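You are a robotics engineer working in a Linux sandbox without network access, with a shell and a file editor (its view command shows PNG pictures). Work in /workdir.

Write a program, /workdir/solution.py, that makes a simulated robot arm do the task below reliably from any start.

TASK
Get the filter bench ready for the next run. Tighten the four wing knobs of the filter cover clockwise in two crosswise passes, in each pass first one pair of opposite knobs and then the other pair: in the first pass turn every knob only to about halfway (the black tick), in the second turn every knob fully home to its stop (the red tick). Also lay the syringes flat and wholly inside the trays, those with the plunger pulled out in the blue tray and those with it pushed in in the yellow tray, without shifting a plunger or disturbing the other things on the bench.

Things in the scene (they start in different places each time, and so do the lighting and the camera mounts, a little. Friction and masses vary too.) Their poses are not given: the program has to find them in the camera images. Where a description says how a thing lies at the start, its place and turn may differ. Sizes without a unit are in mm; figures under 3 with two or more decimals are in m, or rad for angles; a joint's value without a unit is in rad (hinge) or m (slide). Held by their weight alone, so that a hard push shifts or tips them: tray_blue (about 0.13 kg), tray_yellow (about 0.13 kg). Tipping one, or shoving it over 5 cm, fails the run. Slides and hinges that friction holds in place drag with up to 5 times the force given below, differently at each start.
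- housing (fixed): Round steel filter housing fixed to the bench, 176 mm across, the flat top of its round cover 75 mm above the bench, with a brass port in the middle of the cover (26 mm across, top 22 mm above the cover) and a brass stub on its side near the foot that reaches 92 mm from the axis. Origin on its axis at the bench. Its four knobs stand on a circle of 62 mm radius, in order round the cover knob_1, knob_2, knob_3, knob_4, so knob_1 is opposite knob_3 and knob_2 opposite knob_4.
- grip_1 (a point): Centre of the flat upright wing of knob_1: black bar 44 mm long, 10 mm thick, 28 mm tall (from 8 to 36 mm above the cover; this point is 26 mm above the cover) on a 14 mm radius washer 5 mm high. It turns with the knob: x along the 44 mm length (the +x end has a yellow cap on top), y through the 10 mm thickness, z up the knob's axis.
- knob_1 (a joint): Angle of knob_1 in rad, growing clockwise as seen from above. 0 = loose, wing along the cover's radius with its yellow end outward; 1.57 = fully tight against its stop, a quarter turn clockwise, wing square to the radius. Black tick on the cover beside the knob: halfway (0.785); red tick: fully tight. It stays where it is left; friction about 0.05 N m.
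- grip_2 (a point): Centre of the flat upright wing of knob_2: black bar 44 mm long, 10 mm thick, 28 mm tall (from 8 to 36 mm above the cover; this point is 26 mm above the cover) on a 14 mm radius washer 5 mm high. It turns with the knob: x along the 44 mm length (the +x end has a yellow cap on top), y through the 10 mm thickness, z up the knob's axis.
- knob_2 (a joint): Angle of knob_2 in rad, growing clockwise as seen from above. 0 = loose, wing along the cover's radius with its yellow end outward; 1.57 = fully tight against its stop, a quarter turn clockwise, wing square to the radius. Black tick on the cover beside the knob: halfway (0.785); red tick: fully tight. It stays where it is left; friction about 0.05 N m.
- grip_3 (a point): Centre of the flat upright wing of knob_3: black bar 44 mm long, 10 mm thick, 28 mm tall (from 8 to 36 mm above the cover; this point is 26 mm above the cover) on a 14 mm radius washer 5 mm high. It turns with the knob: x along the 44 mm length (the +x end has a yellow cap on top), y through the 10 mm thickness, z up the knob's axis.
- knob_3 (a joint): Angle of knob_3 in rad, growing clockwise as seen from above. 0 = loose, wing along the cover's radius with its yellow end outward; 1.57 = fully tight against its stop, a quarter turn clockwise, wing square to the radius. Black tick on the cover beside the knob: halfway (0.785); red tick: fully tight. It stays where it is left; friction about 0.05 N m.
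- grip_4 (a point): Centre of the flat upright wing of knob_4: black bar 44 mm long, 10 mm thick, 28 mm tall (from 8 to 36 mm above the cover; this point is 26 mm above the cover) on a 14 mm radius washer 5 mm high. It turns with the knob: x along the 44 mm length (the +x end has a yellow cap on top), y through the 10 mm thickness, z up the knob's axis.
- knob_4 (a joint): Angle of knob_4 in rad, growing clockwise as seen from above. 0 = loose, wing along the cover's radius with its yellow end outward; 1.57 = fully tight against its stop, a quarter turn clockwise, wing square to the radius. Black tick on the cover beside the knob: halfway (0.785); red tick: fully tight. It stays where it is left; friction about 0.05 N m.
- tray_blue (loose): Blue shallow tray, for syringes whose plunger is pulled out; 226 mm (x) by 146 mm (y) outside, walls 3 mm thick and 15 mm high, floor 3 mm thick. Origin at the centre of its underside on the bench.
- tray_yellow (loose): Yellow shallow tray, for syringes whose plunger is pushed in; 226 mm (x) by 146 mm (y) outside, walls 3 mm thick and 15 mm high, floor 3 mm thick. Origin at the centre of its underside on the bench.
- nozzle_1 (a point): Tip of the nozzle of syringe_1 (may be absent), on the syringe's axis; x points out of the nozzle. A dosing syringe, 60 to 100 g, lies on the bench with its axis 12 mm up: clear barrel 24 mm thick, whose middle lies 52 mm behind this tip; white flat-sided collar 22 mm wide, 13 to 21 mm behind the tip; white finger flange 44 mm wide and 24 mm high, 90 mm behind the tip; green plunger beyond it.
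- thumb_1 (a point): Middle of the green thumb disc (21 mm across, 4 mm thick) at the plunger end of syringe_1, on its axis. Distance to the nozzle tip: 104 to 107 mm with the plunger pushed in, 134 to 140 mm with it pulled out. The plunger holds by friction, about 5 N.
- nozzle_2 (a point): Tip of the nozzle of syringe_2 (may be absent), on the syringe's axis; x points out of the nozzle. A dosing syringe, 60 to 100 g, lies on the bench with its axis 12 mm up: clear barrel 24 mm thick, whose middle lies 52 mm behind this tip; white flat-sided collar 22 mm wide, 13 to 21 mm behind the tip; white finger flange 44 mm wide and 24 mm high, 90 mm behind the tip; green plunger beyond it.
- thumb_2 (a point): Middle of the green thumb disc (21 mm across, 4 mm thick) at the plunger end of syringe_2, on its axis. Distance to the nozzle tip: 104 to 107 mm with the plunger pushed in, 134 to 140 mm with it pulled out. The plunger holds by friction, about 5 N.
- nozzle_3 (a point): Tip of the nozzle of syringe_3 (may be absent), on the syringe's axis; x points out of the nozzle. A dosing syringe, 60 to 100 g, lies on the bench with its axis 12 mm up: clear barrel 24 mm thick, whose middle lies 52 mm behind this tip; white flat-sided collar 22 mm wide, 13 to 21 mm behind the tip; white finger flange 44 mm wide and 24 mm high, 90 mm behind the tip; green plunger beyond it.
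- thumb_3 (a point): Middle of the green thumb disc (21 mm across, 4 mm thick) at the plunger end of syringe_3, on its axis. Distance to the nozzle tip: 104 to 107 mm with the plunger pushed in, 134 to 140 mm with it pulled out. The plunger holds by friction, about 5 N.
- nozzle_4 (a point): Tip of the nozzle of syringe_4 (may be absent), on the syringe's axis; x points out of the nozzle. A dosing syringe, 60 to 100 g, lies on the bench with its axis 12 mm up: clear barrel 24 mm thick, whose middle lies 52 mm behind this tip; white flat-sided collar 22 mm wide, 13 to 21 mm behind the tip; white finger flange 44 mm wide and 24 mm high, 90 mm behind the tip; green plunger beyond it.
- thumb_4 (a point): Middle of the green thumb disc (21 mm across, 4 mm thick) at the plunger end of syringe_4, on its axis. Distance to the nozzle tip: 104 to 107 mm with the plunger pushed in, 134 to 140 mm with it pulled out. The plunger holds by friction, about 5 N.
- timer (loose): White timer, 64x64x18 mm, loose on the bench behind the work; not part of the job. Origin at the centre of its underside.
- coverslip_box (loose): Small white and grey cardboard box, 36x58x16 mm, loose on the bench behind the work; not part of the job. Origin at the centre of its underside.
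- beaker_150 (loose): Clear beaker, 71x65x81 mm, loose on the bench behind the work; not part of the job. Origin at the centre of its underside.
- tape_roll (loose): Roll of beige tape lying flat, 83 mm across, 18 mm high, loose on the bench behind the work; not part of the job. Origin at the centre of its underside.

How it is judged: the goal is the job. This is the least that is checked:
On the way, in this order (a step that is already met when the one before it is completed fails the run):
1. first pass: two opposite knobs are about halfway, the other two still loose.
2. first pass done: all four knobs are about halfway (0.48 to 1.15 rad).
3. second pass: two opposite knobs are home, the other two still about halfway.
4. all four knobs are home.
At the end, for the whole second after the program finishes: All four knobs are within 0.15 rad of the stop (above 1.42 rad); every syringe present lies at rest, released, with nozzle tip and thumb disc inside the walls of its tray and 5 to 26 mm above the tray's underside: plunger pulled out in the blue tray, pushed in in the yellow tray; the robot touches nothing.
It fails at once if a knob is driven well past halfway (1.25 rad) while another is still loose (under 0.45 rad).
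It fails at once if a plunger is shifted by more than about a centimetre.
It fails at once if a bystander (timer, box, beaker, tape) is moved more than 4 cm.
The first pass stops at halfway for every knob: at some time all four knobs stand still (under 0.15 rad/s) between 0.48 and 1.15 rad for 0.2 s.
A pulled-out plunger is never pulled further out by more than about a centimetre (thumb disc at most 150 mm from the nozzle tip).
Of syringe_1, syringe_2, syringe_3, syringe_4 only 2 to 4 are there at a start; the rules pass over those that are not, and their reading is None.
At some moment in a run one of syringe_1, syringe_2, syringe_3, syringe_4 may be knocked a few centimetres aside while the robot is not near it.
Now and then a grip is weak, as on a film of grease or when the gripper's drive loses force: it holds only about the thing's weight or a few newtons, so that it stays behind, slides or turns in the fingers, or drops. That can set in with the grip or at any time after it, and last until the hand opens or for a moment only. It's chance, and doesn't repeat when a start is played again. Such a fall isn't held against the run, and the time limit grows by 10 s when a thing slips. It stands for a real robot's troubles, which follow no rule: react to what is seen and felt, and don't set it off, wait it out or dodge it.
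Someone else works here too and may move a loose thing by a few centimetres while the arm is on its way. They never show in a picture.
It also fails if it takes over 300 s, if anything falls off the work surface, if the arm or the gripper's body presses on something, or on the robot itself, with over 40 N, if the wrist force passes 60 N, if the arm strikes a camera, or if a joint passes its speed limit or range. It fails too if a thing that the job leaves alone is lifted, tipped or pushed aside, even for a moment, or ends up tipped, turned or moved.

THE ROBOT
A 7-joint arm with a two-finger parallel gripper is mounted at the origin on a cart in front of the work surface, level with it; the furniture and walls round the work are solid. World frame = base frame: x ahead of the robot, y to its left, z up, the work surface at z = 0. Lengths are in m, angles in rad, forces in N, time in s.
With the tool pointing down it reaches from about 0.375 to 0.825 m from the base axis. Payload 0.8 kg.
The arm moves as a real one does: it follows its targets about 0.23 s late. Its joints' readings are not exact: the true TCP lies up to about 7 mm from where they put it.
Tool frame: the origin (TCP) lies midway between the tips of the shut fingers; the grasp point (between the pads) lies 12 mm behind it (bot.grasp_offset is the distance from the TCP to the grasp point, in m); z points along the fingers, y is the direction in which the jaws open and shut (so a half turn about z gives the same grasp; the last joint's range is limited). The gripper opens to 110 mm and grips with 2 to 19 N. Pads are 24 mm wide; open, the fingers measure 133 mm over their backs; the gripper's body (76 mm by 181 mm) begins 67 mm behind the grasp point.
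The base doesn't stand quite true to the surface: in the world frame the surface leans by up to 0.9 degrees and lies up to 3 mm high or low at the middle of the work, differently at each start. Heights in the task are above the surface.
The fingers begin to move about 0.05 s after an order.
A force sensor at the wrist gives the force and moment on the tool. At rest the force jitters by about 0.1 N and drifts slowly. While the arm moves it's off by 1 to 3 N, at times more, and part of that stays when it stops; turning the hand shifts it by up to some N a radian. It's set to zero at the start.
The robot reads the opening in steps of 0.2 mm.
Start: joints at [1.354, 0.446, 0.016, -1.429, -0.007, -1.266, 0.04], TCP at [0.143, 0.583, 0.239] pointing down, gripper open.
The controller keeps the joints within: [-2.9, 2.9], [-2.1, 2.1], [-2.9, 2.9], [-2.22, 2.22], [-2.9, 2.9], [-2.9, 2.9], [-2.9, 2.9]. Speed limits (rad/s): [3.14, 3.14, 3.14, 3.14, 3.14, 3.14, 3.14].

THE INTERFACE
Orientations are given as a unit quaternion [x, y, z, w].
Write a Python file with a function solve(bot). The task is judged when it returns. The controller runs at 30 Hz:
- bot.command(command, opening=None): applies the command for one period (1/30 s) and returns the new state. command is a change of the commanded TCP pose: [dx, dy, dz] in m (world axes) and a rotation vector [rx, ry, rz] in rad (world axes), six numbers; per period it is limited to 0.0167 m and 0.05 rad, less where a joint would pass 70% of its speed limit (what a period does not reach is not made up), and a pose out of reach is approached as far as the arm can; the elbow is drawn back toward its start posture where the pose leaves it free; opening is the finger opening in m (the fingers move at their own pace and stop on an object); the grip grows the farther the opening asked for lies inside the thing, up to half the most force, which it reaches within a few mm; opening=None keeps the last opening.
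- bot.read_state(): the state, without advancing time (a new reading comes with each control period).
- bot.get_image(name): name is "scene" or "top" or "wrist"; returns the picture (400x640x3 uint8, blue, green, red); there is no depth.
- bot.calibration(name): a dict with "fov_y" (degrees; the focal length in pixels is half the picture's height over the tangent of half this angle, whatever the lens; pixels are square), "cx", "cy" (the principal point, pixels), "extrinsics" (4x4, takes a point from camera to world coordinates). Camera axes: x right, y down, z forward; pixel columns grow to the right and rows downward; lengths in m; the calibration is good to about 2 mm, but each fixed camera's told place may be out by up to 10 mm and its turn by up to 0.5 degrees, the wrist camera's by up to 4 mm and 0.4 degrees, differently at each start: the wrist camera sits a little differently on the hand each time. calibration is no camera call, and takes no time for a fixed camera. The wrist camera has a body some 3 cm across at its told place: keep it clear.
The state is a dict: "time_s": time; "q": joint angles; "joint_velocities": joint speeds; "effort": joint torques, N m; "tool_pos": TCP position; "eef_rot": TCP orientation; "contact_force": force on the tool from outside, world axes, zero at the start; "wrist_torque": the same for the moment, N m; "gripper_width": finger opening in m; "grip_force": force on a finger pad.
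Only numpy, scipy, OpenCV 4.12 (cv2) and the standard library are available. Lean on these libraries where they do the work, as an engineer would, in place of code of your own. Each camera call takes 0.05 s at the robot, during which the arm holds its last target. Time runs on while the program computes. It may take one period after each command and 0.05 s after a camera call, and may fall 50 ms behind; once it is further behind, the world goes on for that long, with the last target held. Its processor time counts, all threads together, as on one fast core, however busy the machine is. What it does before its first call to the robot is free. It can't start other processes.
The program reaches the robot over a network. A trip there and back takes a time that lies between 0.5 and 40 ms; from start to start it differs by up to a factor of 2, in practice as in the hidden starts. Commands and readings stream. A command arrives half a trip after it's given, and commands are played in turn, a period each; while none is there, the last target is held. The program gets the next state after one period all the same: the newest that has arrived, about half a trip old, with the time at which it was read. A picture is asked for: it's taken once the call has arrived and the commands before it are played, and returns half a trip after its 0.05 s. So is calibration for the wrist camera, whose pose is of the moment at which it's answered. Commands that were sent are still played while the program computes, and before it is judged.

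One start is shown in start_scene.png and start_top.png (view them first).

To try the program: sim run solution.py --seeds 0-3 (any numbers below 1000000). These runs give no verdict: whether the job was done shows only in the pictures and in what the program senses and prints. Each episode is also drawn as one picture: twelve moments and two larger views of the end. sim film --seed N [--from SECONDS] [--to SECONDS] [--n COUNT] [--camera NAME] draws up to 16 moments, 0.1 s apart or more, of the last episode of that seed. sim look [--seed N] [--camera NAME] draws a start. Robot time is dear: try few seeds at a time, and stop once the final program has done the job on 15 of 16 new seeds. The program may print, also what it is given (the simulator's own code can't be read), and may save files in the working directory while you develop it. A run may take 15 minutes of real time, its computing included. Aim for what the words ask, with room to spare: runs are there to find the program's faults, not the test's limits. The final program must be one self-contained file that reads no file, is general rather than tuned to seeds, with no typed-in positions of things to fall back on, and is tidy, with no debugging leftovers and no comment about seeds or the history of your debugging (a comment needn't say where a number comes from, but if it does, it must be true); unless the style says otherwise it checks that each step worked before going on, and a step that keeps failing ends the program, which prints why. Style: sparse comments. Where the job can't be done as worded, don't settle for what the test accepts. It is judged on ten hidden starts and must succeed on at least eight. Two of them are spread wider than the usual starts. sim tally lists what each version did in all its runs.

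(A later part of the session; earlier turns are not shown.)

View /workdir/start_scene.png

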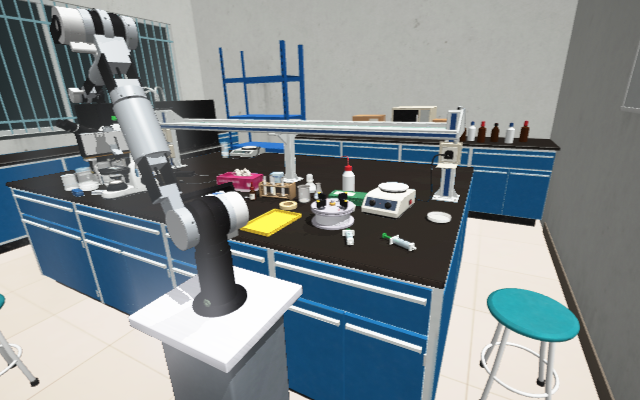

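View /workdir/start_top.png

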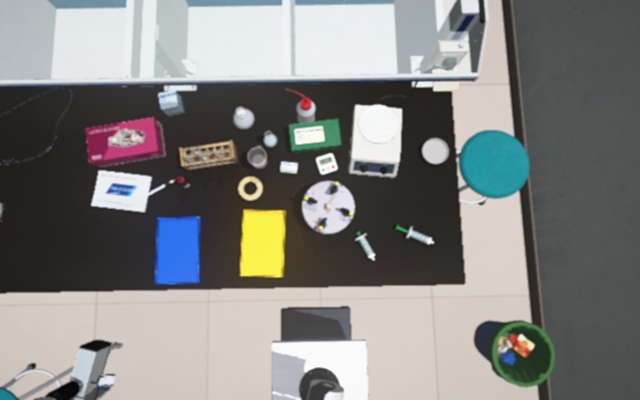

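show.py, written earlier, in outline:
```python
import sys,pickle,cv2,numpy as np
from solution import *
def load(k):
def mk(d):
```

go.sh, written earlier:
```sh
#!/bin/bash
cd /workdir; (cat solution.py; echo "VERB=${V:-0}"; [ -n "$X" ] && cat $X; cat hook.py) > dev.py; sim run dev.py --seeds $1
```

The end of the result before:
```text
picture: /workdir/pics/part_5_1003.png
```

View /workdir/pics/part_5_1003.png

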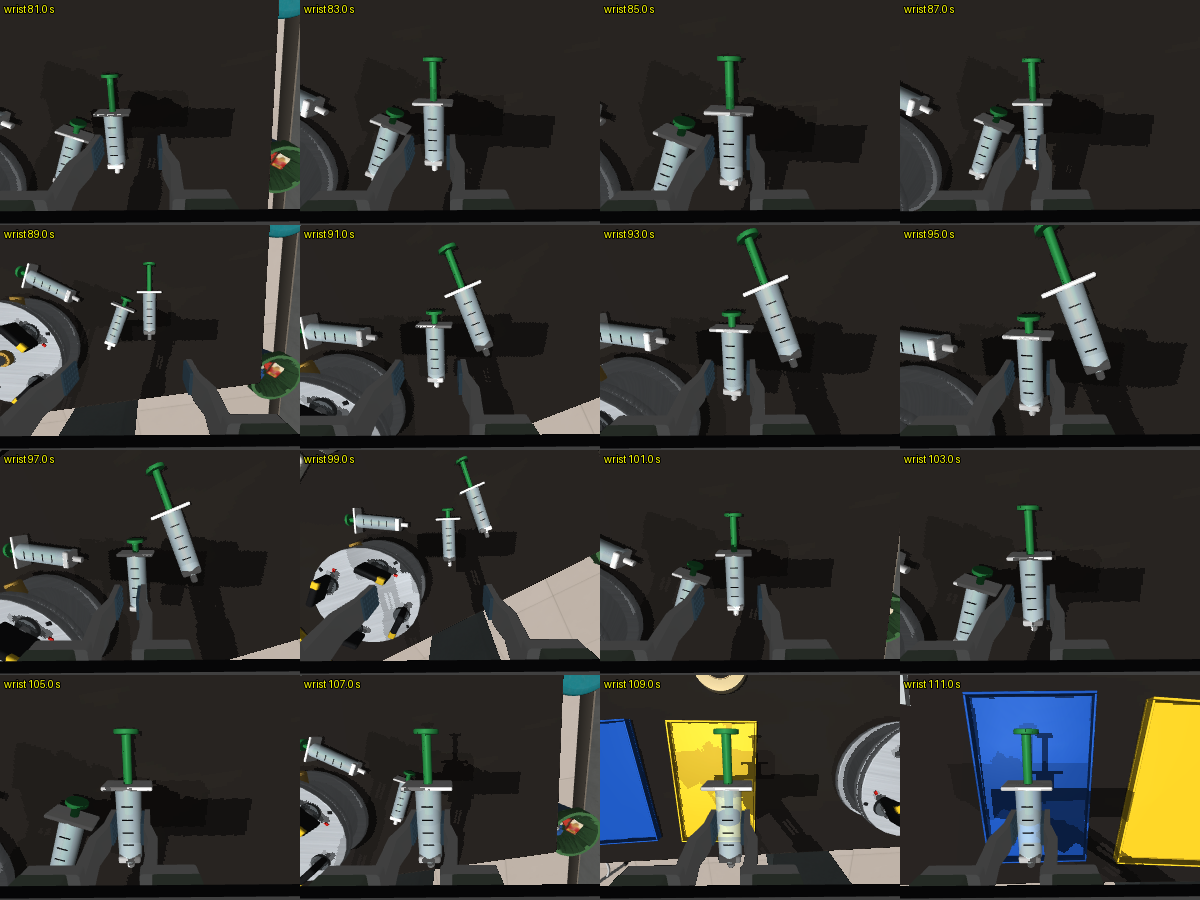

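```bash
cd /workdir; f(){ sim run solution.py --seeds $1 | awk '/knob [0-9]:/{printf "%s ",$3;next}{print}' | grep -v "drawn\|printed"; }; f 1005-1008; f 1009-1012
```

```text
seed 1005: ran (133.72 s, 0.13 s of it while the program computed)
  peaks (forces smoothed over 0.04 s; joint_speed as a share of its limit): {'wrist_N': 10.13, 'joint_speed': 0.54}
0.82 0.78 0.81 0.82 1.63 1.59 1.62 1.62     done: four knobs home, 2 syringes in their trays
seed 1006: ran (151.37 s, 0.25 s of it while the program computed)
  peaks (forces smoothed over 0.04 s; joint_speed as a share of its limit): {'wrist_N': 14.47, 'joint_speed': 0.51}; upsets: ['syringe_2 knocked at 36.6 s', 'syringe_1 was moved 27 mm at 80.9 s']
0.79 0.78 0.81 0.84 1.63 1.60 1.63 1.63     done: four knobs home, 3 syringes in their trays
seed 1007: ran (148.02 s, 0.4 s of it while the program computed)
  peaks (forces smoothed over 0.04 s; joint_speed as a share of its limit): {'wrist_N': 10.51, 'joint_speed': 0.44}; upsets: ['syringe_1 knocked at 25.7 s', 'syringe_1 was moved 19 mm at 78.5 s']
0.80 0.81 0.80 0.84 1.62 1.65 1.60 1.63     done: four knobs home, 3 syringes in their trays
seed 1008: ran (139.55 s, 0.12 s of it while the program computed)
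  peaks (forces smoothed over 0.04 s; joint_speed as a share of its limit): {'wrist_N': 9.99, 'joint_speed': 0.44}; upsets: ['tray_blue was moved 19 mm at 2.0 s', 'syringe_4 knocked at 19.3 s']
0.79 0.78 0.78 0.79 1.62 1.62 1.61 1.61     done: four knobs home, 2 syringes in their trays
4 run
seed 1009: ran (136.26 s, 0.47 s of it while the program computed)
  peaks (forces smoothed over 0.04 s; joint_speed as a share of its limit): {'wrist_N': 11.96, 'joint_speed': 0.46}; upsets: ['syringe_1 knocked at 8.0 s', 'syringe_1 was moved 32 mm at 77.2 s']
0.81 0.79 0.79 0.83 1.61 1.60 1.62 1.61     done: four knobs home, 2 syringes in their trays
seed 1010: ran (172.54 s, 1.57 s of it while the program computed)
  peaks (forces smoothed over 0.04 s; joint_speed as a share of its limit): {'wrist_N': 11.26, 'joint_speed': 0.46}; upsets: ['syringe_4 knocked at 34.6 s']
0.82 0.83 0.77 0.81 1.62 1.65 1.62 1.61     done: four knobs home, 4 syringes in their trays
seed 1011: ran (137.62 s, 0.36 s of it while the program computed)
  peaks (forces smoothed over 0.04 s; joint_speed as a share of its limit): {'wrist_N': 12.62, 'joint_speed': 0.6}; upsets: ['syringe_1 knocked at 9.4 s', 'syringe_1 was moved 32 mm at 79.7 s']
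0.79 0.79 0.77 0.81 1.61 1.57 1.61 1.62     done: four knobs home, 2 syringes in their trays
seed 1012: ran (135.2 s, 0.25 s of it while the program computed)
  peaks (forces smoothed over 0.04 s; joint_speed as a share of its limit): {'wrist_N': 11.75, 'joint_speed': 0.46}; upsets: ['syringe_2 knocked at 26.2 s']
0.81 0.82 0.75 0.80 1.61 1.64 1.62 1.61     done: four knobs home, 2 syringes in their trays
4 run
```

```bash
cd /workdir; f(){ sim run solution.py --seeds $1 | awk '/knob [0-9]:/{printf "%s ",$3;next}{print}' | grep -v "drawn\|printed"; }; f 1013-1016; python3 - <<'E'
import cv2,glob,numpy as np
T=[]
for s in range(1001,1017):
    im=cv2.imread(sorted(glob.glob(f'pics/film_*_{s}.png'))[-1]);w=cv2.resize(im[675:975,140:460],(320,300));t=cv2.resize(im[820:1020,680:1080],(600,300),interpolation=cv2.INTER_CUBIC)
    o=np.hstack([w,t]);cv2.putText(o,str(s),(330,20),0,.7,(0,0,255),2);T.append(o)
for k in(0,1): cv2.imwrite(f'm{k}.png',np.vstack([np.hstack(T[i:i+2]) for i in range(8*k,8*k+8,2)]))
E
```

View /workdir/m0.png

View /workdir/m1.png

```text
seed 1013: ran (181.37 s, 1.16 s of it while the program computed)
  peaks (forces smoothed over 0.04 s; joint_speed as a share of its limit): {'wrist_N': 13.41, 'joint_speed': 0.42}; upsets: ['syringe_2 knocked at 37.1 s', 'syringe_1 was moved 30 mm at 80.7 s']
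0.79 0.78 0.79 0.83 1.62 1.60 1.61 1.63     done: four knobs home, 4 syringes in their trays
seed 1014: ran (132.82 s, 0.14 s of it while the program computed)
  peaks (forces smoothed over 0.04 s; joint_speed as a share of its limit): {'wrist_N': 10.37, 'joint_speed': 0.42}; upsets: ['syringe_2 knocked at 47.4 s']
0.76 0.82 0.81 0.85 1.61 1.65 1.61 1.63     done: four knobs home, 2 syringes in their trays
seed 1015: ran (136.99 s, 0.11 s of it while the program computed)
  peaks (forces smoothed over 0.04 s; joint_speed as a share of its limit): {'wrist_N': 9.53, 'joint_speed': 0.42}; upsets: ['syringe_3 knocked at 46.2 s', 'tray_blue was moved 29 mm at 112.2 s']
0.79 0.75 0.77 0.83 1.61 1.56 1.58 1.63     done: four knobs home, 2 syringes in their trays
seed 1016: ran (12.66 s)
  peaks (forces smoothed over 0.04 s; joint_speed as a share of its limit): {'wrist_N': 0.6, 'joint_speed': 0.44}
    stopped: the knobs cannot be made out
4 run
```

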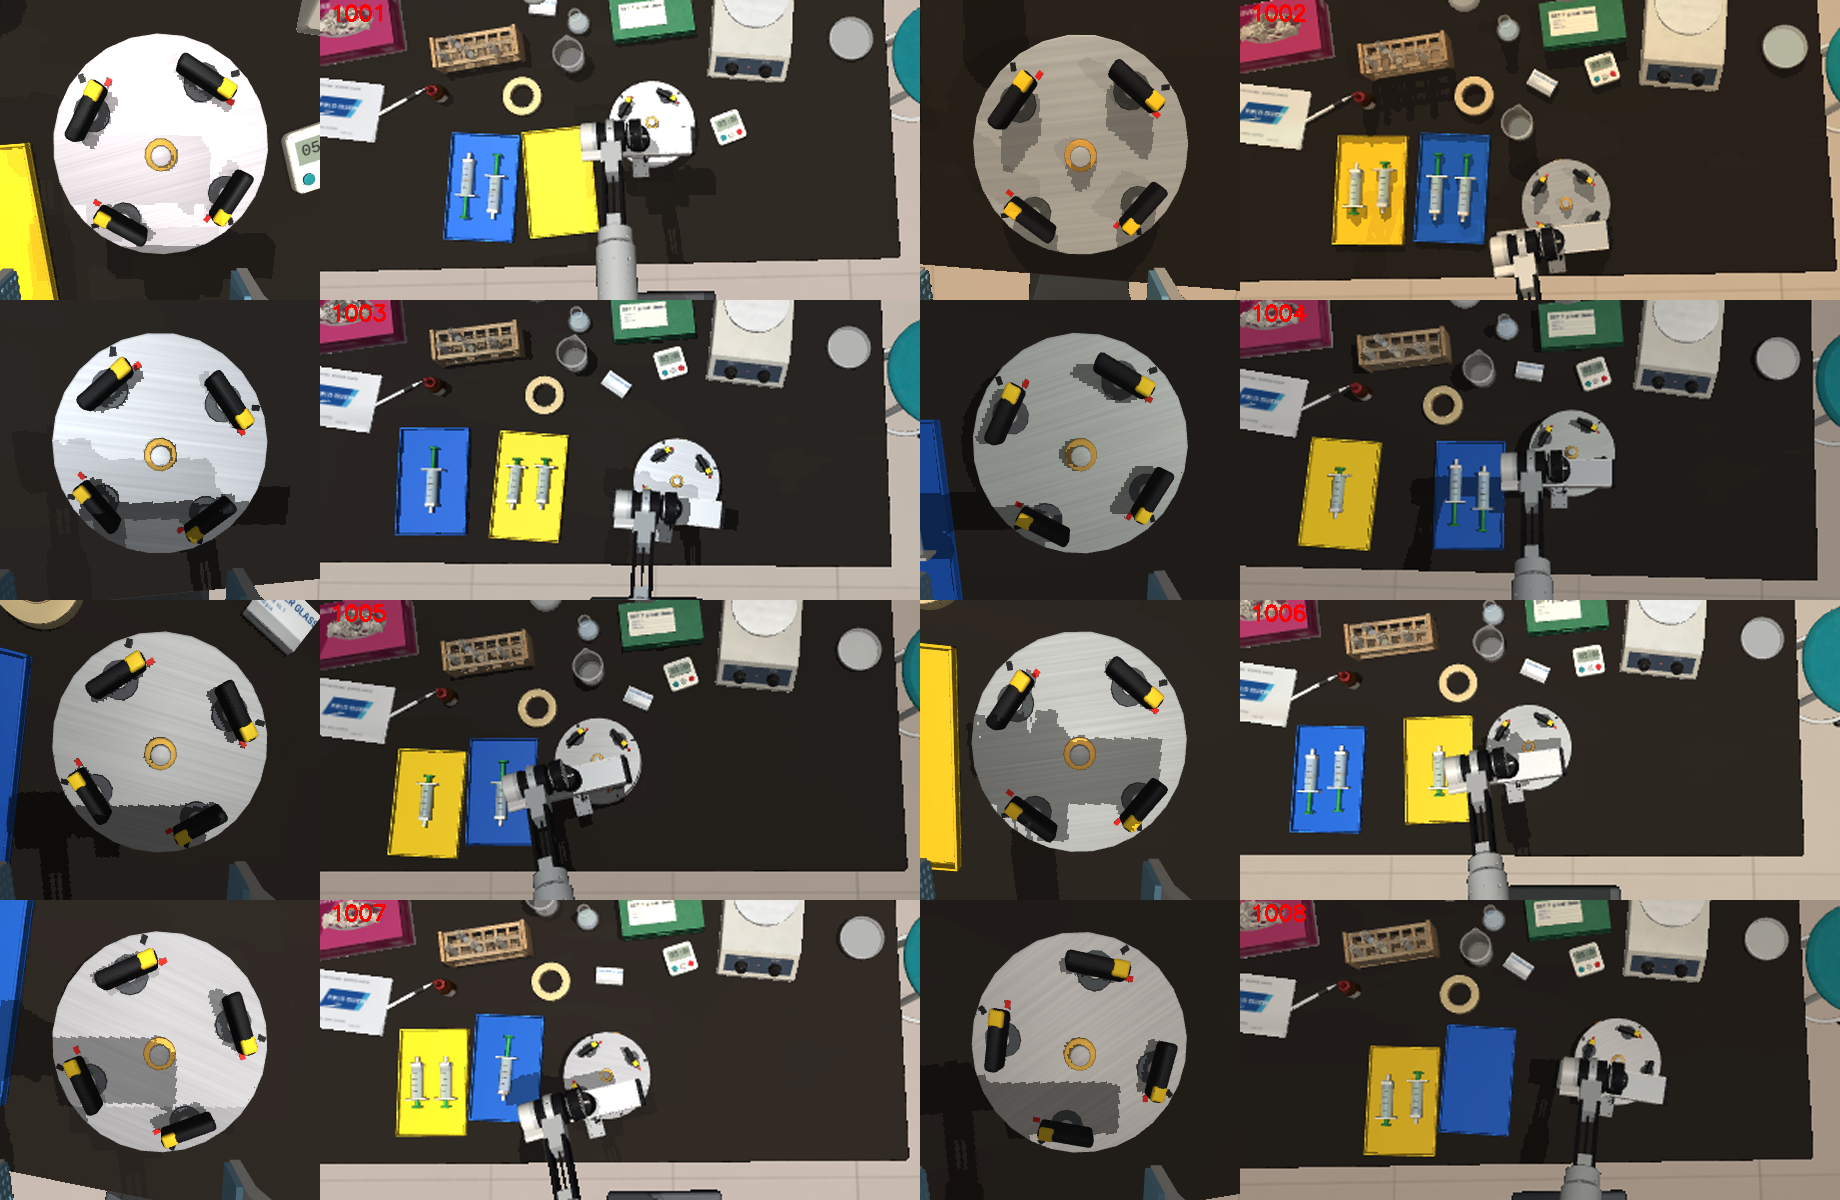

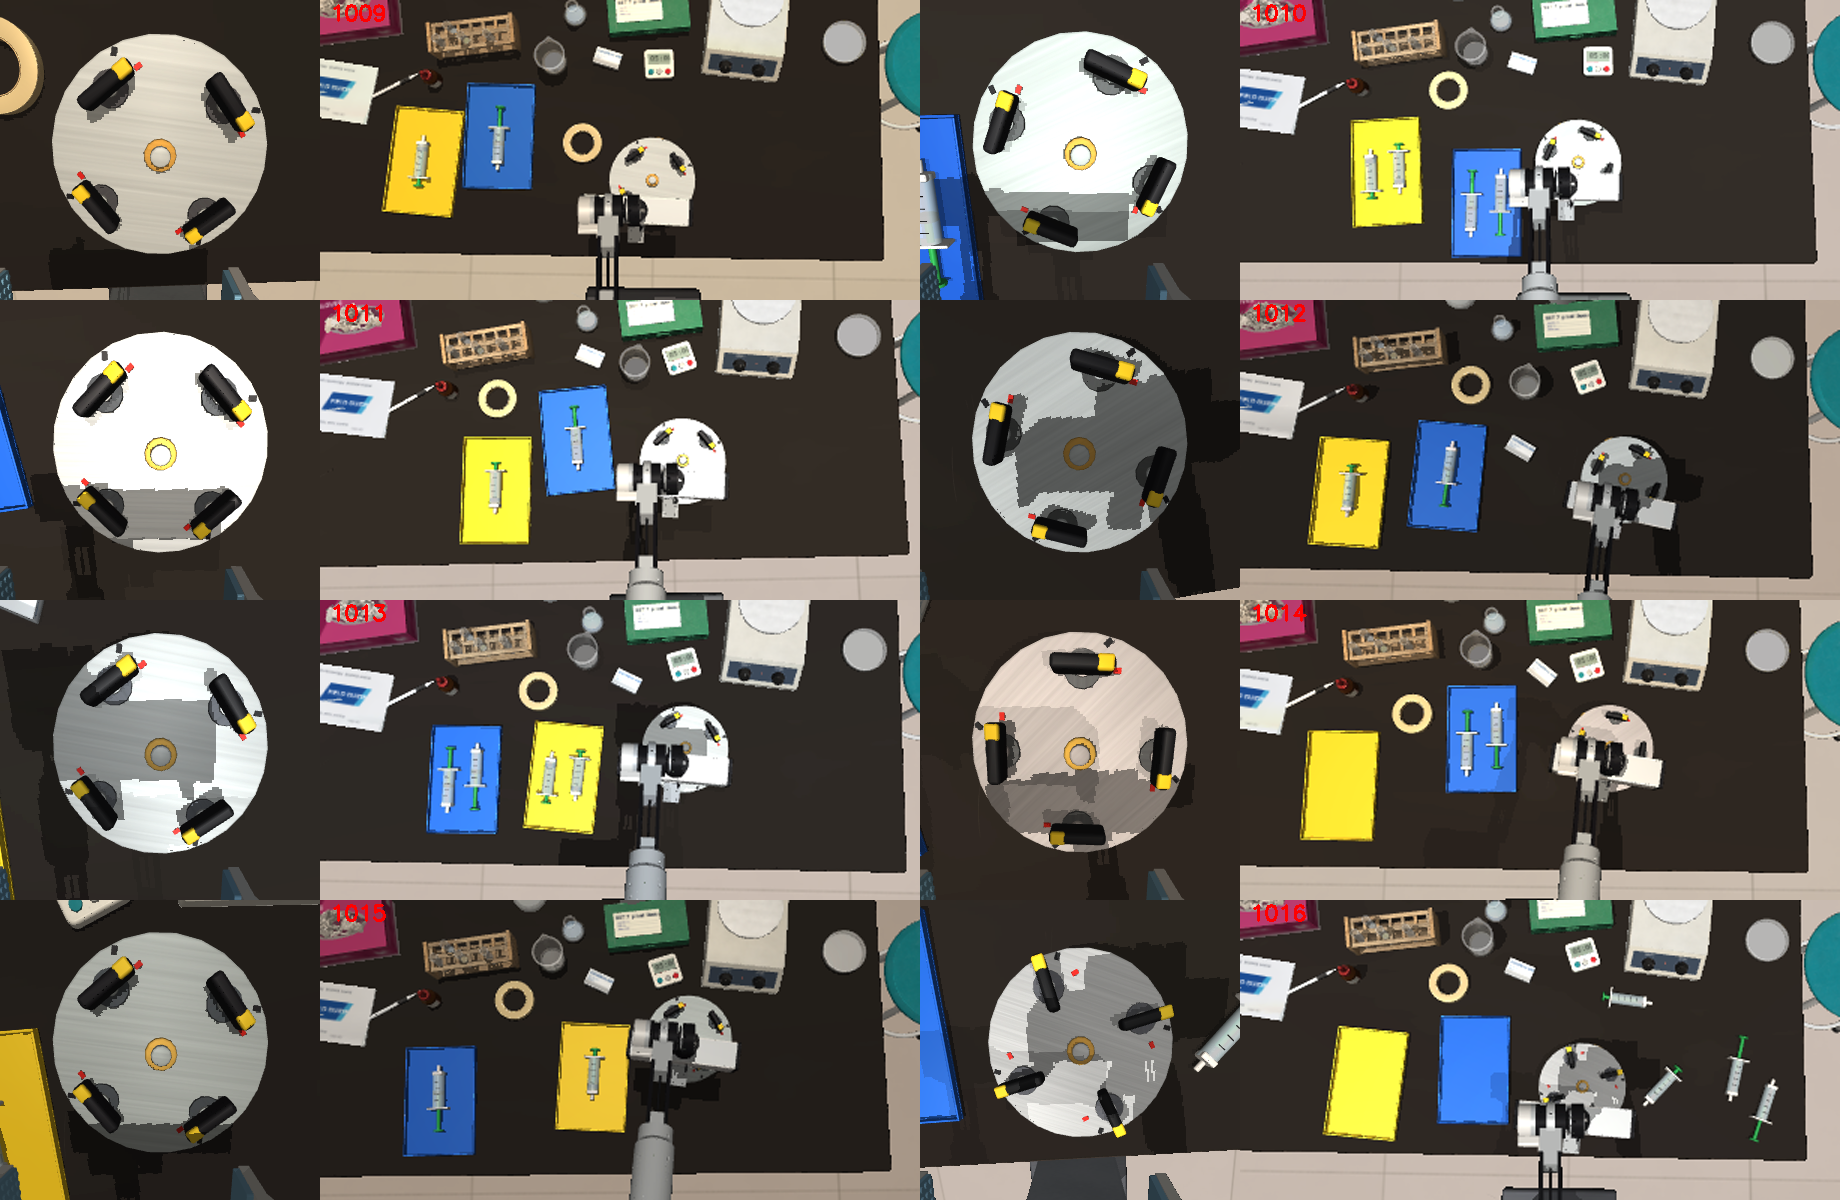

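```bash
cd /workdir; sim film --seed 1016 --from 4 --to 12.4 --n 9 --camera wrist; sim tally | tail -8
```

View /workdir/pics/part_6_1016.png

```text
picture: /workdir/pics/part_6_1016.png
version 10, dev.py: 1 runs, on seeds 36; peak wrist force 11 N, highest fall 27 mm, largest shift of a thing to be left alone 0 mm
version 11, dev.py: 1 runs, on seeds 13; peak wrist force 12 N, highest fall 1 mm, largest shift of a thing to be left alone 0 mm
version 12, dev.py: 1 runs, on seeds 26; peak wrist force 10 N, highest fall 29 mm, largest shift of a thing to be left alone 0 mm
version 13, dev.py: 1 runs, on seeds 40; peak wrist force 66 N, highest fall 0 mm, largest shift of a thing to be left alone 0 mm
version 14, dev.py: 1 runs, on seeds 5; peak wrist force 12 N, highest fall 14 mm, largest shift of a thing to be left alone 0 mm
version 15, dev.py: 1 runs, on seeds 31; peak wrist force 12 N, highest fall 116 mm, largest shift of a thing to be left alone 0 mm
version 16, dev.py: 1 runs, on seeds 9; peak wrist force 10 N, highest fall 2 mm, largest shift of a thing to be left alone 0 mm
version 17, solution.py as it stands: 16 runs, on seeds 1001-1016; peak wrist force 19 N, highest fall 1 mm, largest shift of a thing to be left alone 0 mm
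```

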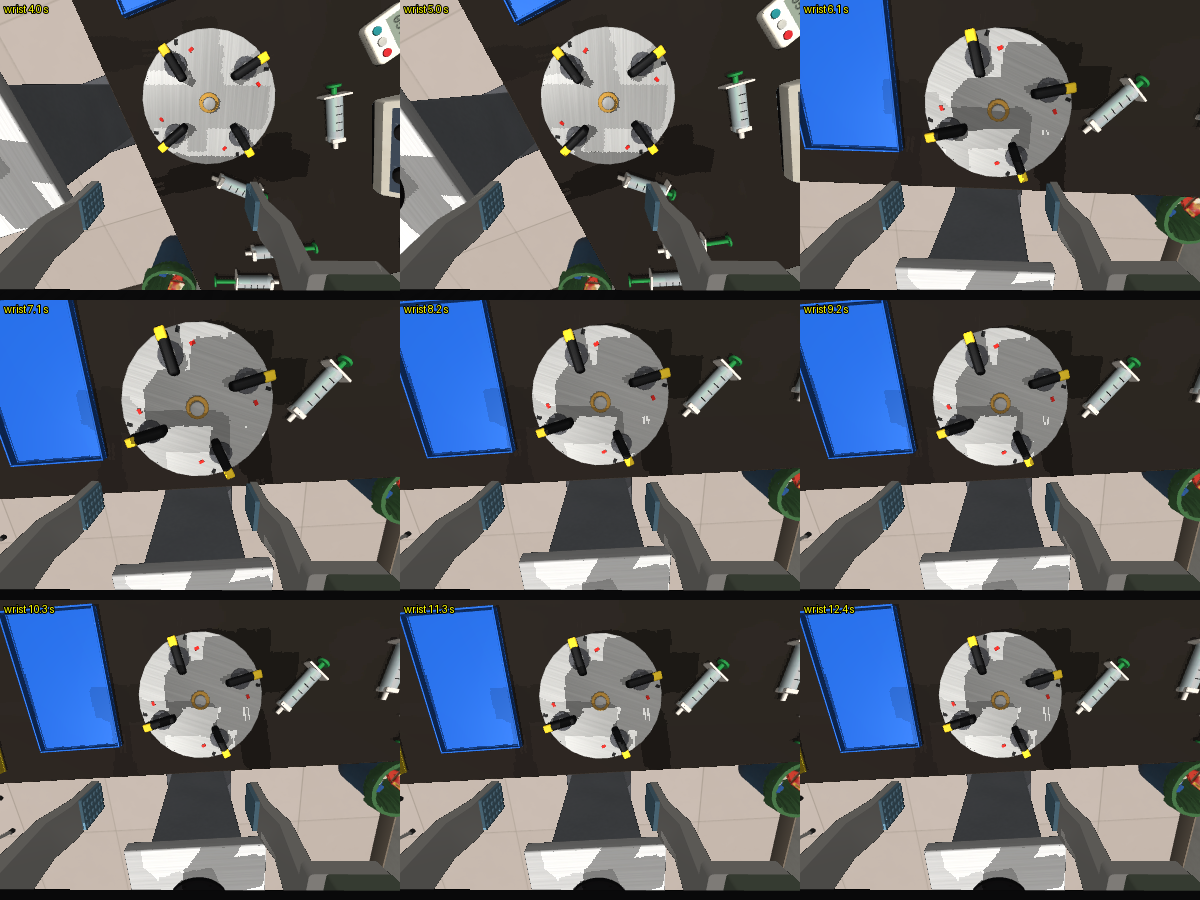

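```bash
cd /workdir; cp solution.py v17.py; echo 'def EXTRA(*a): Knobs.tighten=lambda s:1/0' > x_s.py; X=x_s.py ./go.sh 1016 | tee o.txt; k=$(awk '/ rec /{print $2}' o.txt); python3 show.py $k 1 20; python3 - $k <<'E'
from show import *
r=load(sys.argv[1]);H=Housing(**r['views'][1]['H']);print(H)
for d in r['views'][1:]:
    v=mk(d);print(find_ticks(v,H.centre),v.blobs(v.red>.27)[1],[read_knob(v,H,k) for k in range(4)])
E
```

View /workdir/m.png

```text
seed 1016: ran (12.7 s, 0.05 s of it while the program computed)
  peaks (forces smoothed over 0.04 s; joint_speed as a share of its limit): {'wrist_N': 0.6, 'joint_speed': 0.44}
  printed:
    11.0 stopped: the knobs cannot be made out
    rec 37773
seed 1016 drawn, picture: /workdir/pics/film_37_1016.png
1 run
Housing(centre=array([ 0.47589787, -0.03267866,  0.07997994]), yaw=np.float64(1.9974240149816649), lean=array([-0.00091728, -0.00129982]), angles=array([0.17143994, 0.08236919, 0.24196474, 0.19165015]))
(array([[312.27272727,  61.6969697 ],
       [403.79310345, 108.5862069 ],
       [272.09090909, 156.5       ],
       [357.38095238, 196.        ]]), array([0.47487636+0.03489029j, 0.54366731-0.0316355j ,
       0.4082813 -0.03360763j, 0.47679561-0.10037917j]), np.complex128(0.4759743038727826-0.03262156599999996j)) [ 33 103  29  22  21   9] [0.1714399363868917, 0.08236918810860305, 0.24196474493568884, 0.19165014826188342]
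(array([[312.34090909,  53.29545455],
       [397.61764706, 133.88235294],
       [240.4516129 , 146.06451613],
       [324.47826087, 213.7826087 ]]), array([0.53915481-0.0282939j , 0.47263035-0.09674201j,
       0.47021203+0.03868563j, 0.40385646-0.03030594j]), np.complex128(0.47142119034349594-0.029028189789347906j)) [ 44  34  31  23 392] [None, 0.31840315310393436, 0.475809449759469, -0.07897200453892779]
(array([[317.75      ,  57.1875    ],
       [393.67857143, 129.07142857],
       [252.95652174, 139.73913043],
       [327.8       , 201.26666667]]), array([0.54363762-0.02736006j, 0.47702296-0.09579684j,
       0.474866  +0.03957397j, 0.40861775-0.02920598j]), np.complex128(0.47594448389663774-0.028111434485007532j)) [ 32  28  23  15 359] [None, 0.35344695082661304, 0.1722990261348166, -0.02132265159518508]
(array([[318.07407407,  61.55555556],
       [387.13636364, 126.36363636],
       [259.57894737, 136.26315789],
       [327.44444444, 192.88888889]]), array([0.54340687-0.02715171j, 0.47699936-0.09573367j,
       0.47463467+0.03937268j, 0.40810613-0.02923495j]), np.complex128(0.4757564973753845-0.028193331060565853j)) [ 27  22  19   9 347   2] [None, 0.33539128415487185, 0.18224346469741345, -0.022361822493969886]
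```

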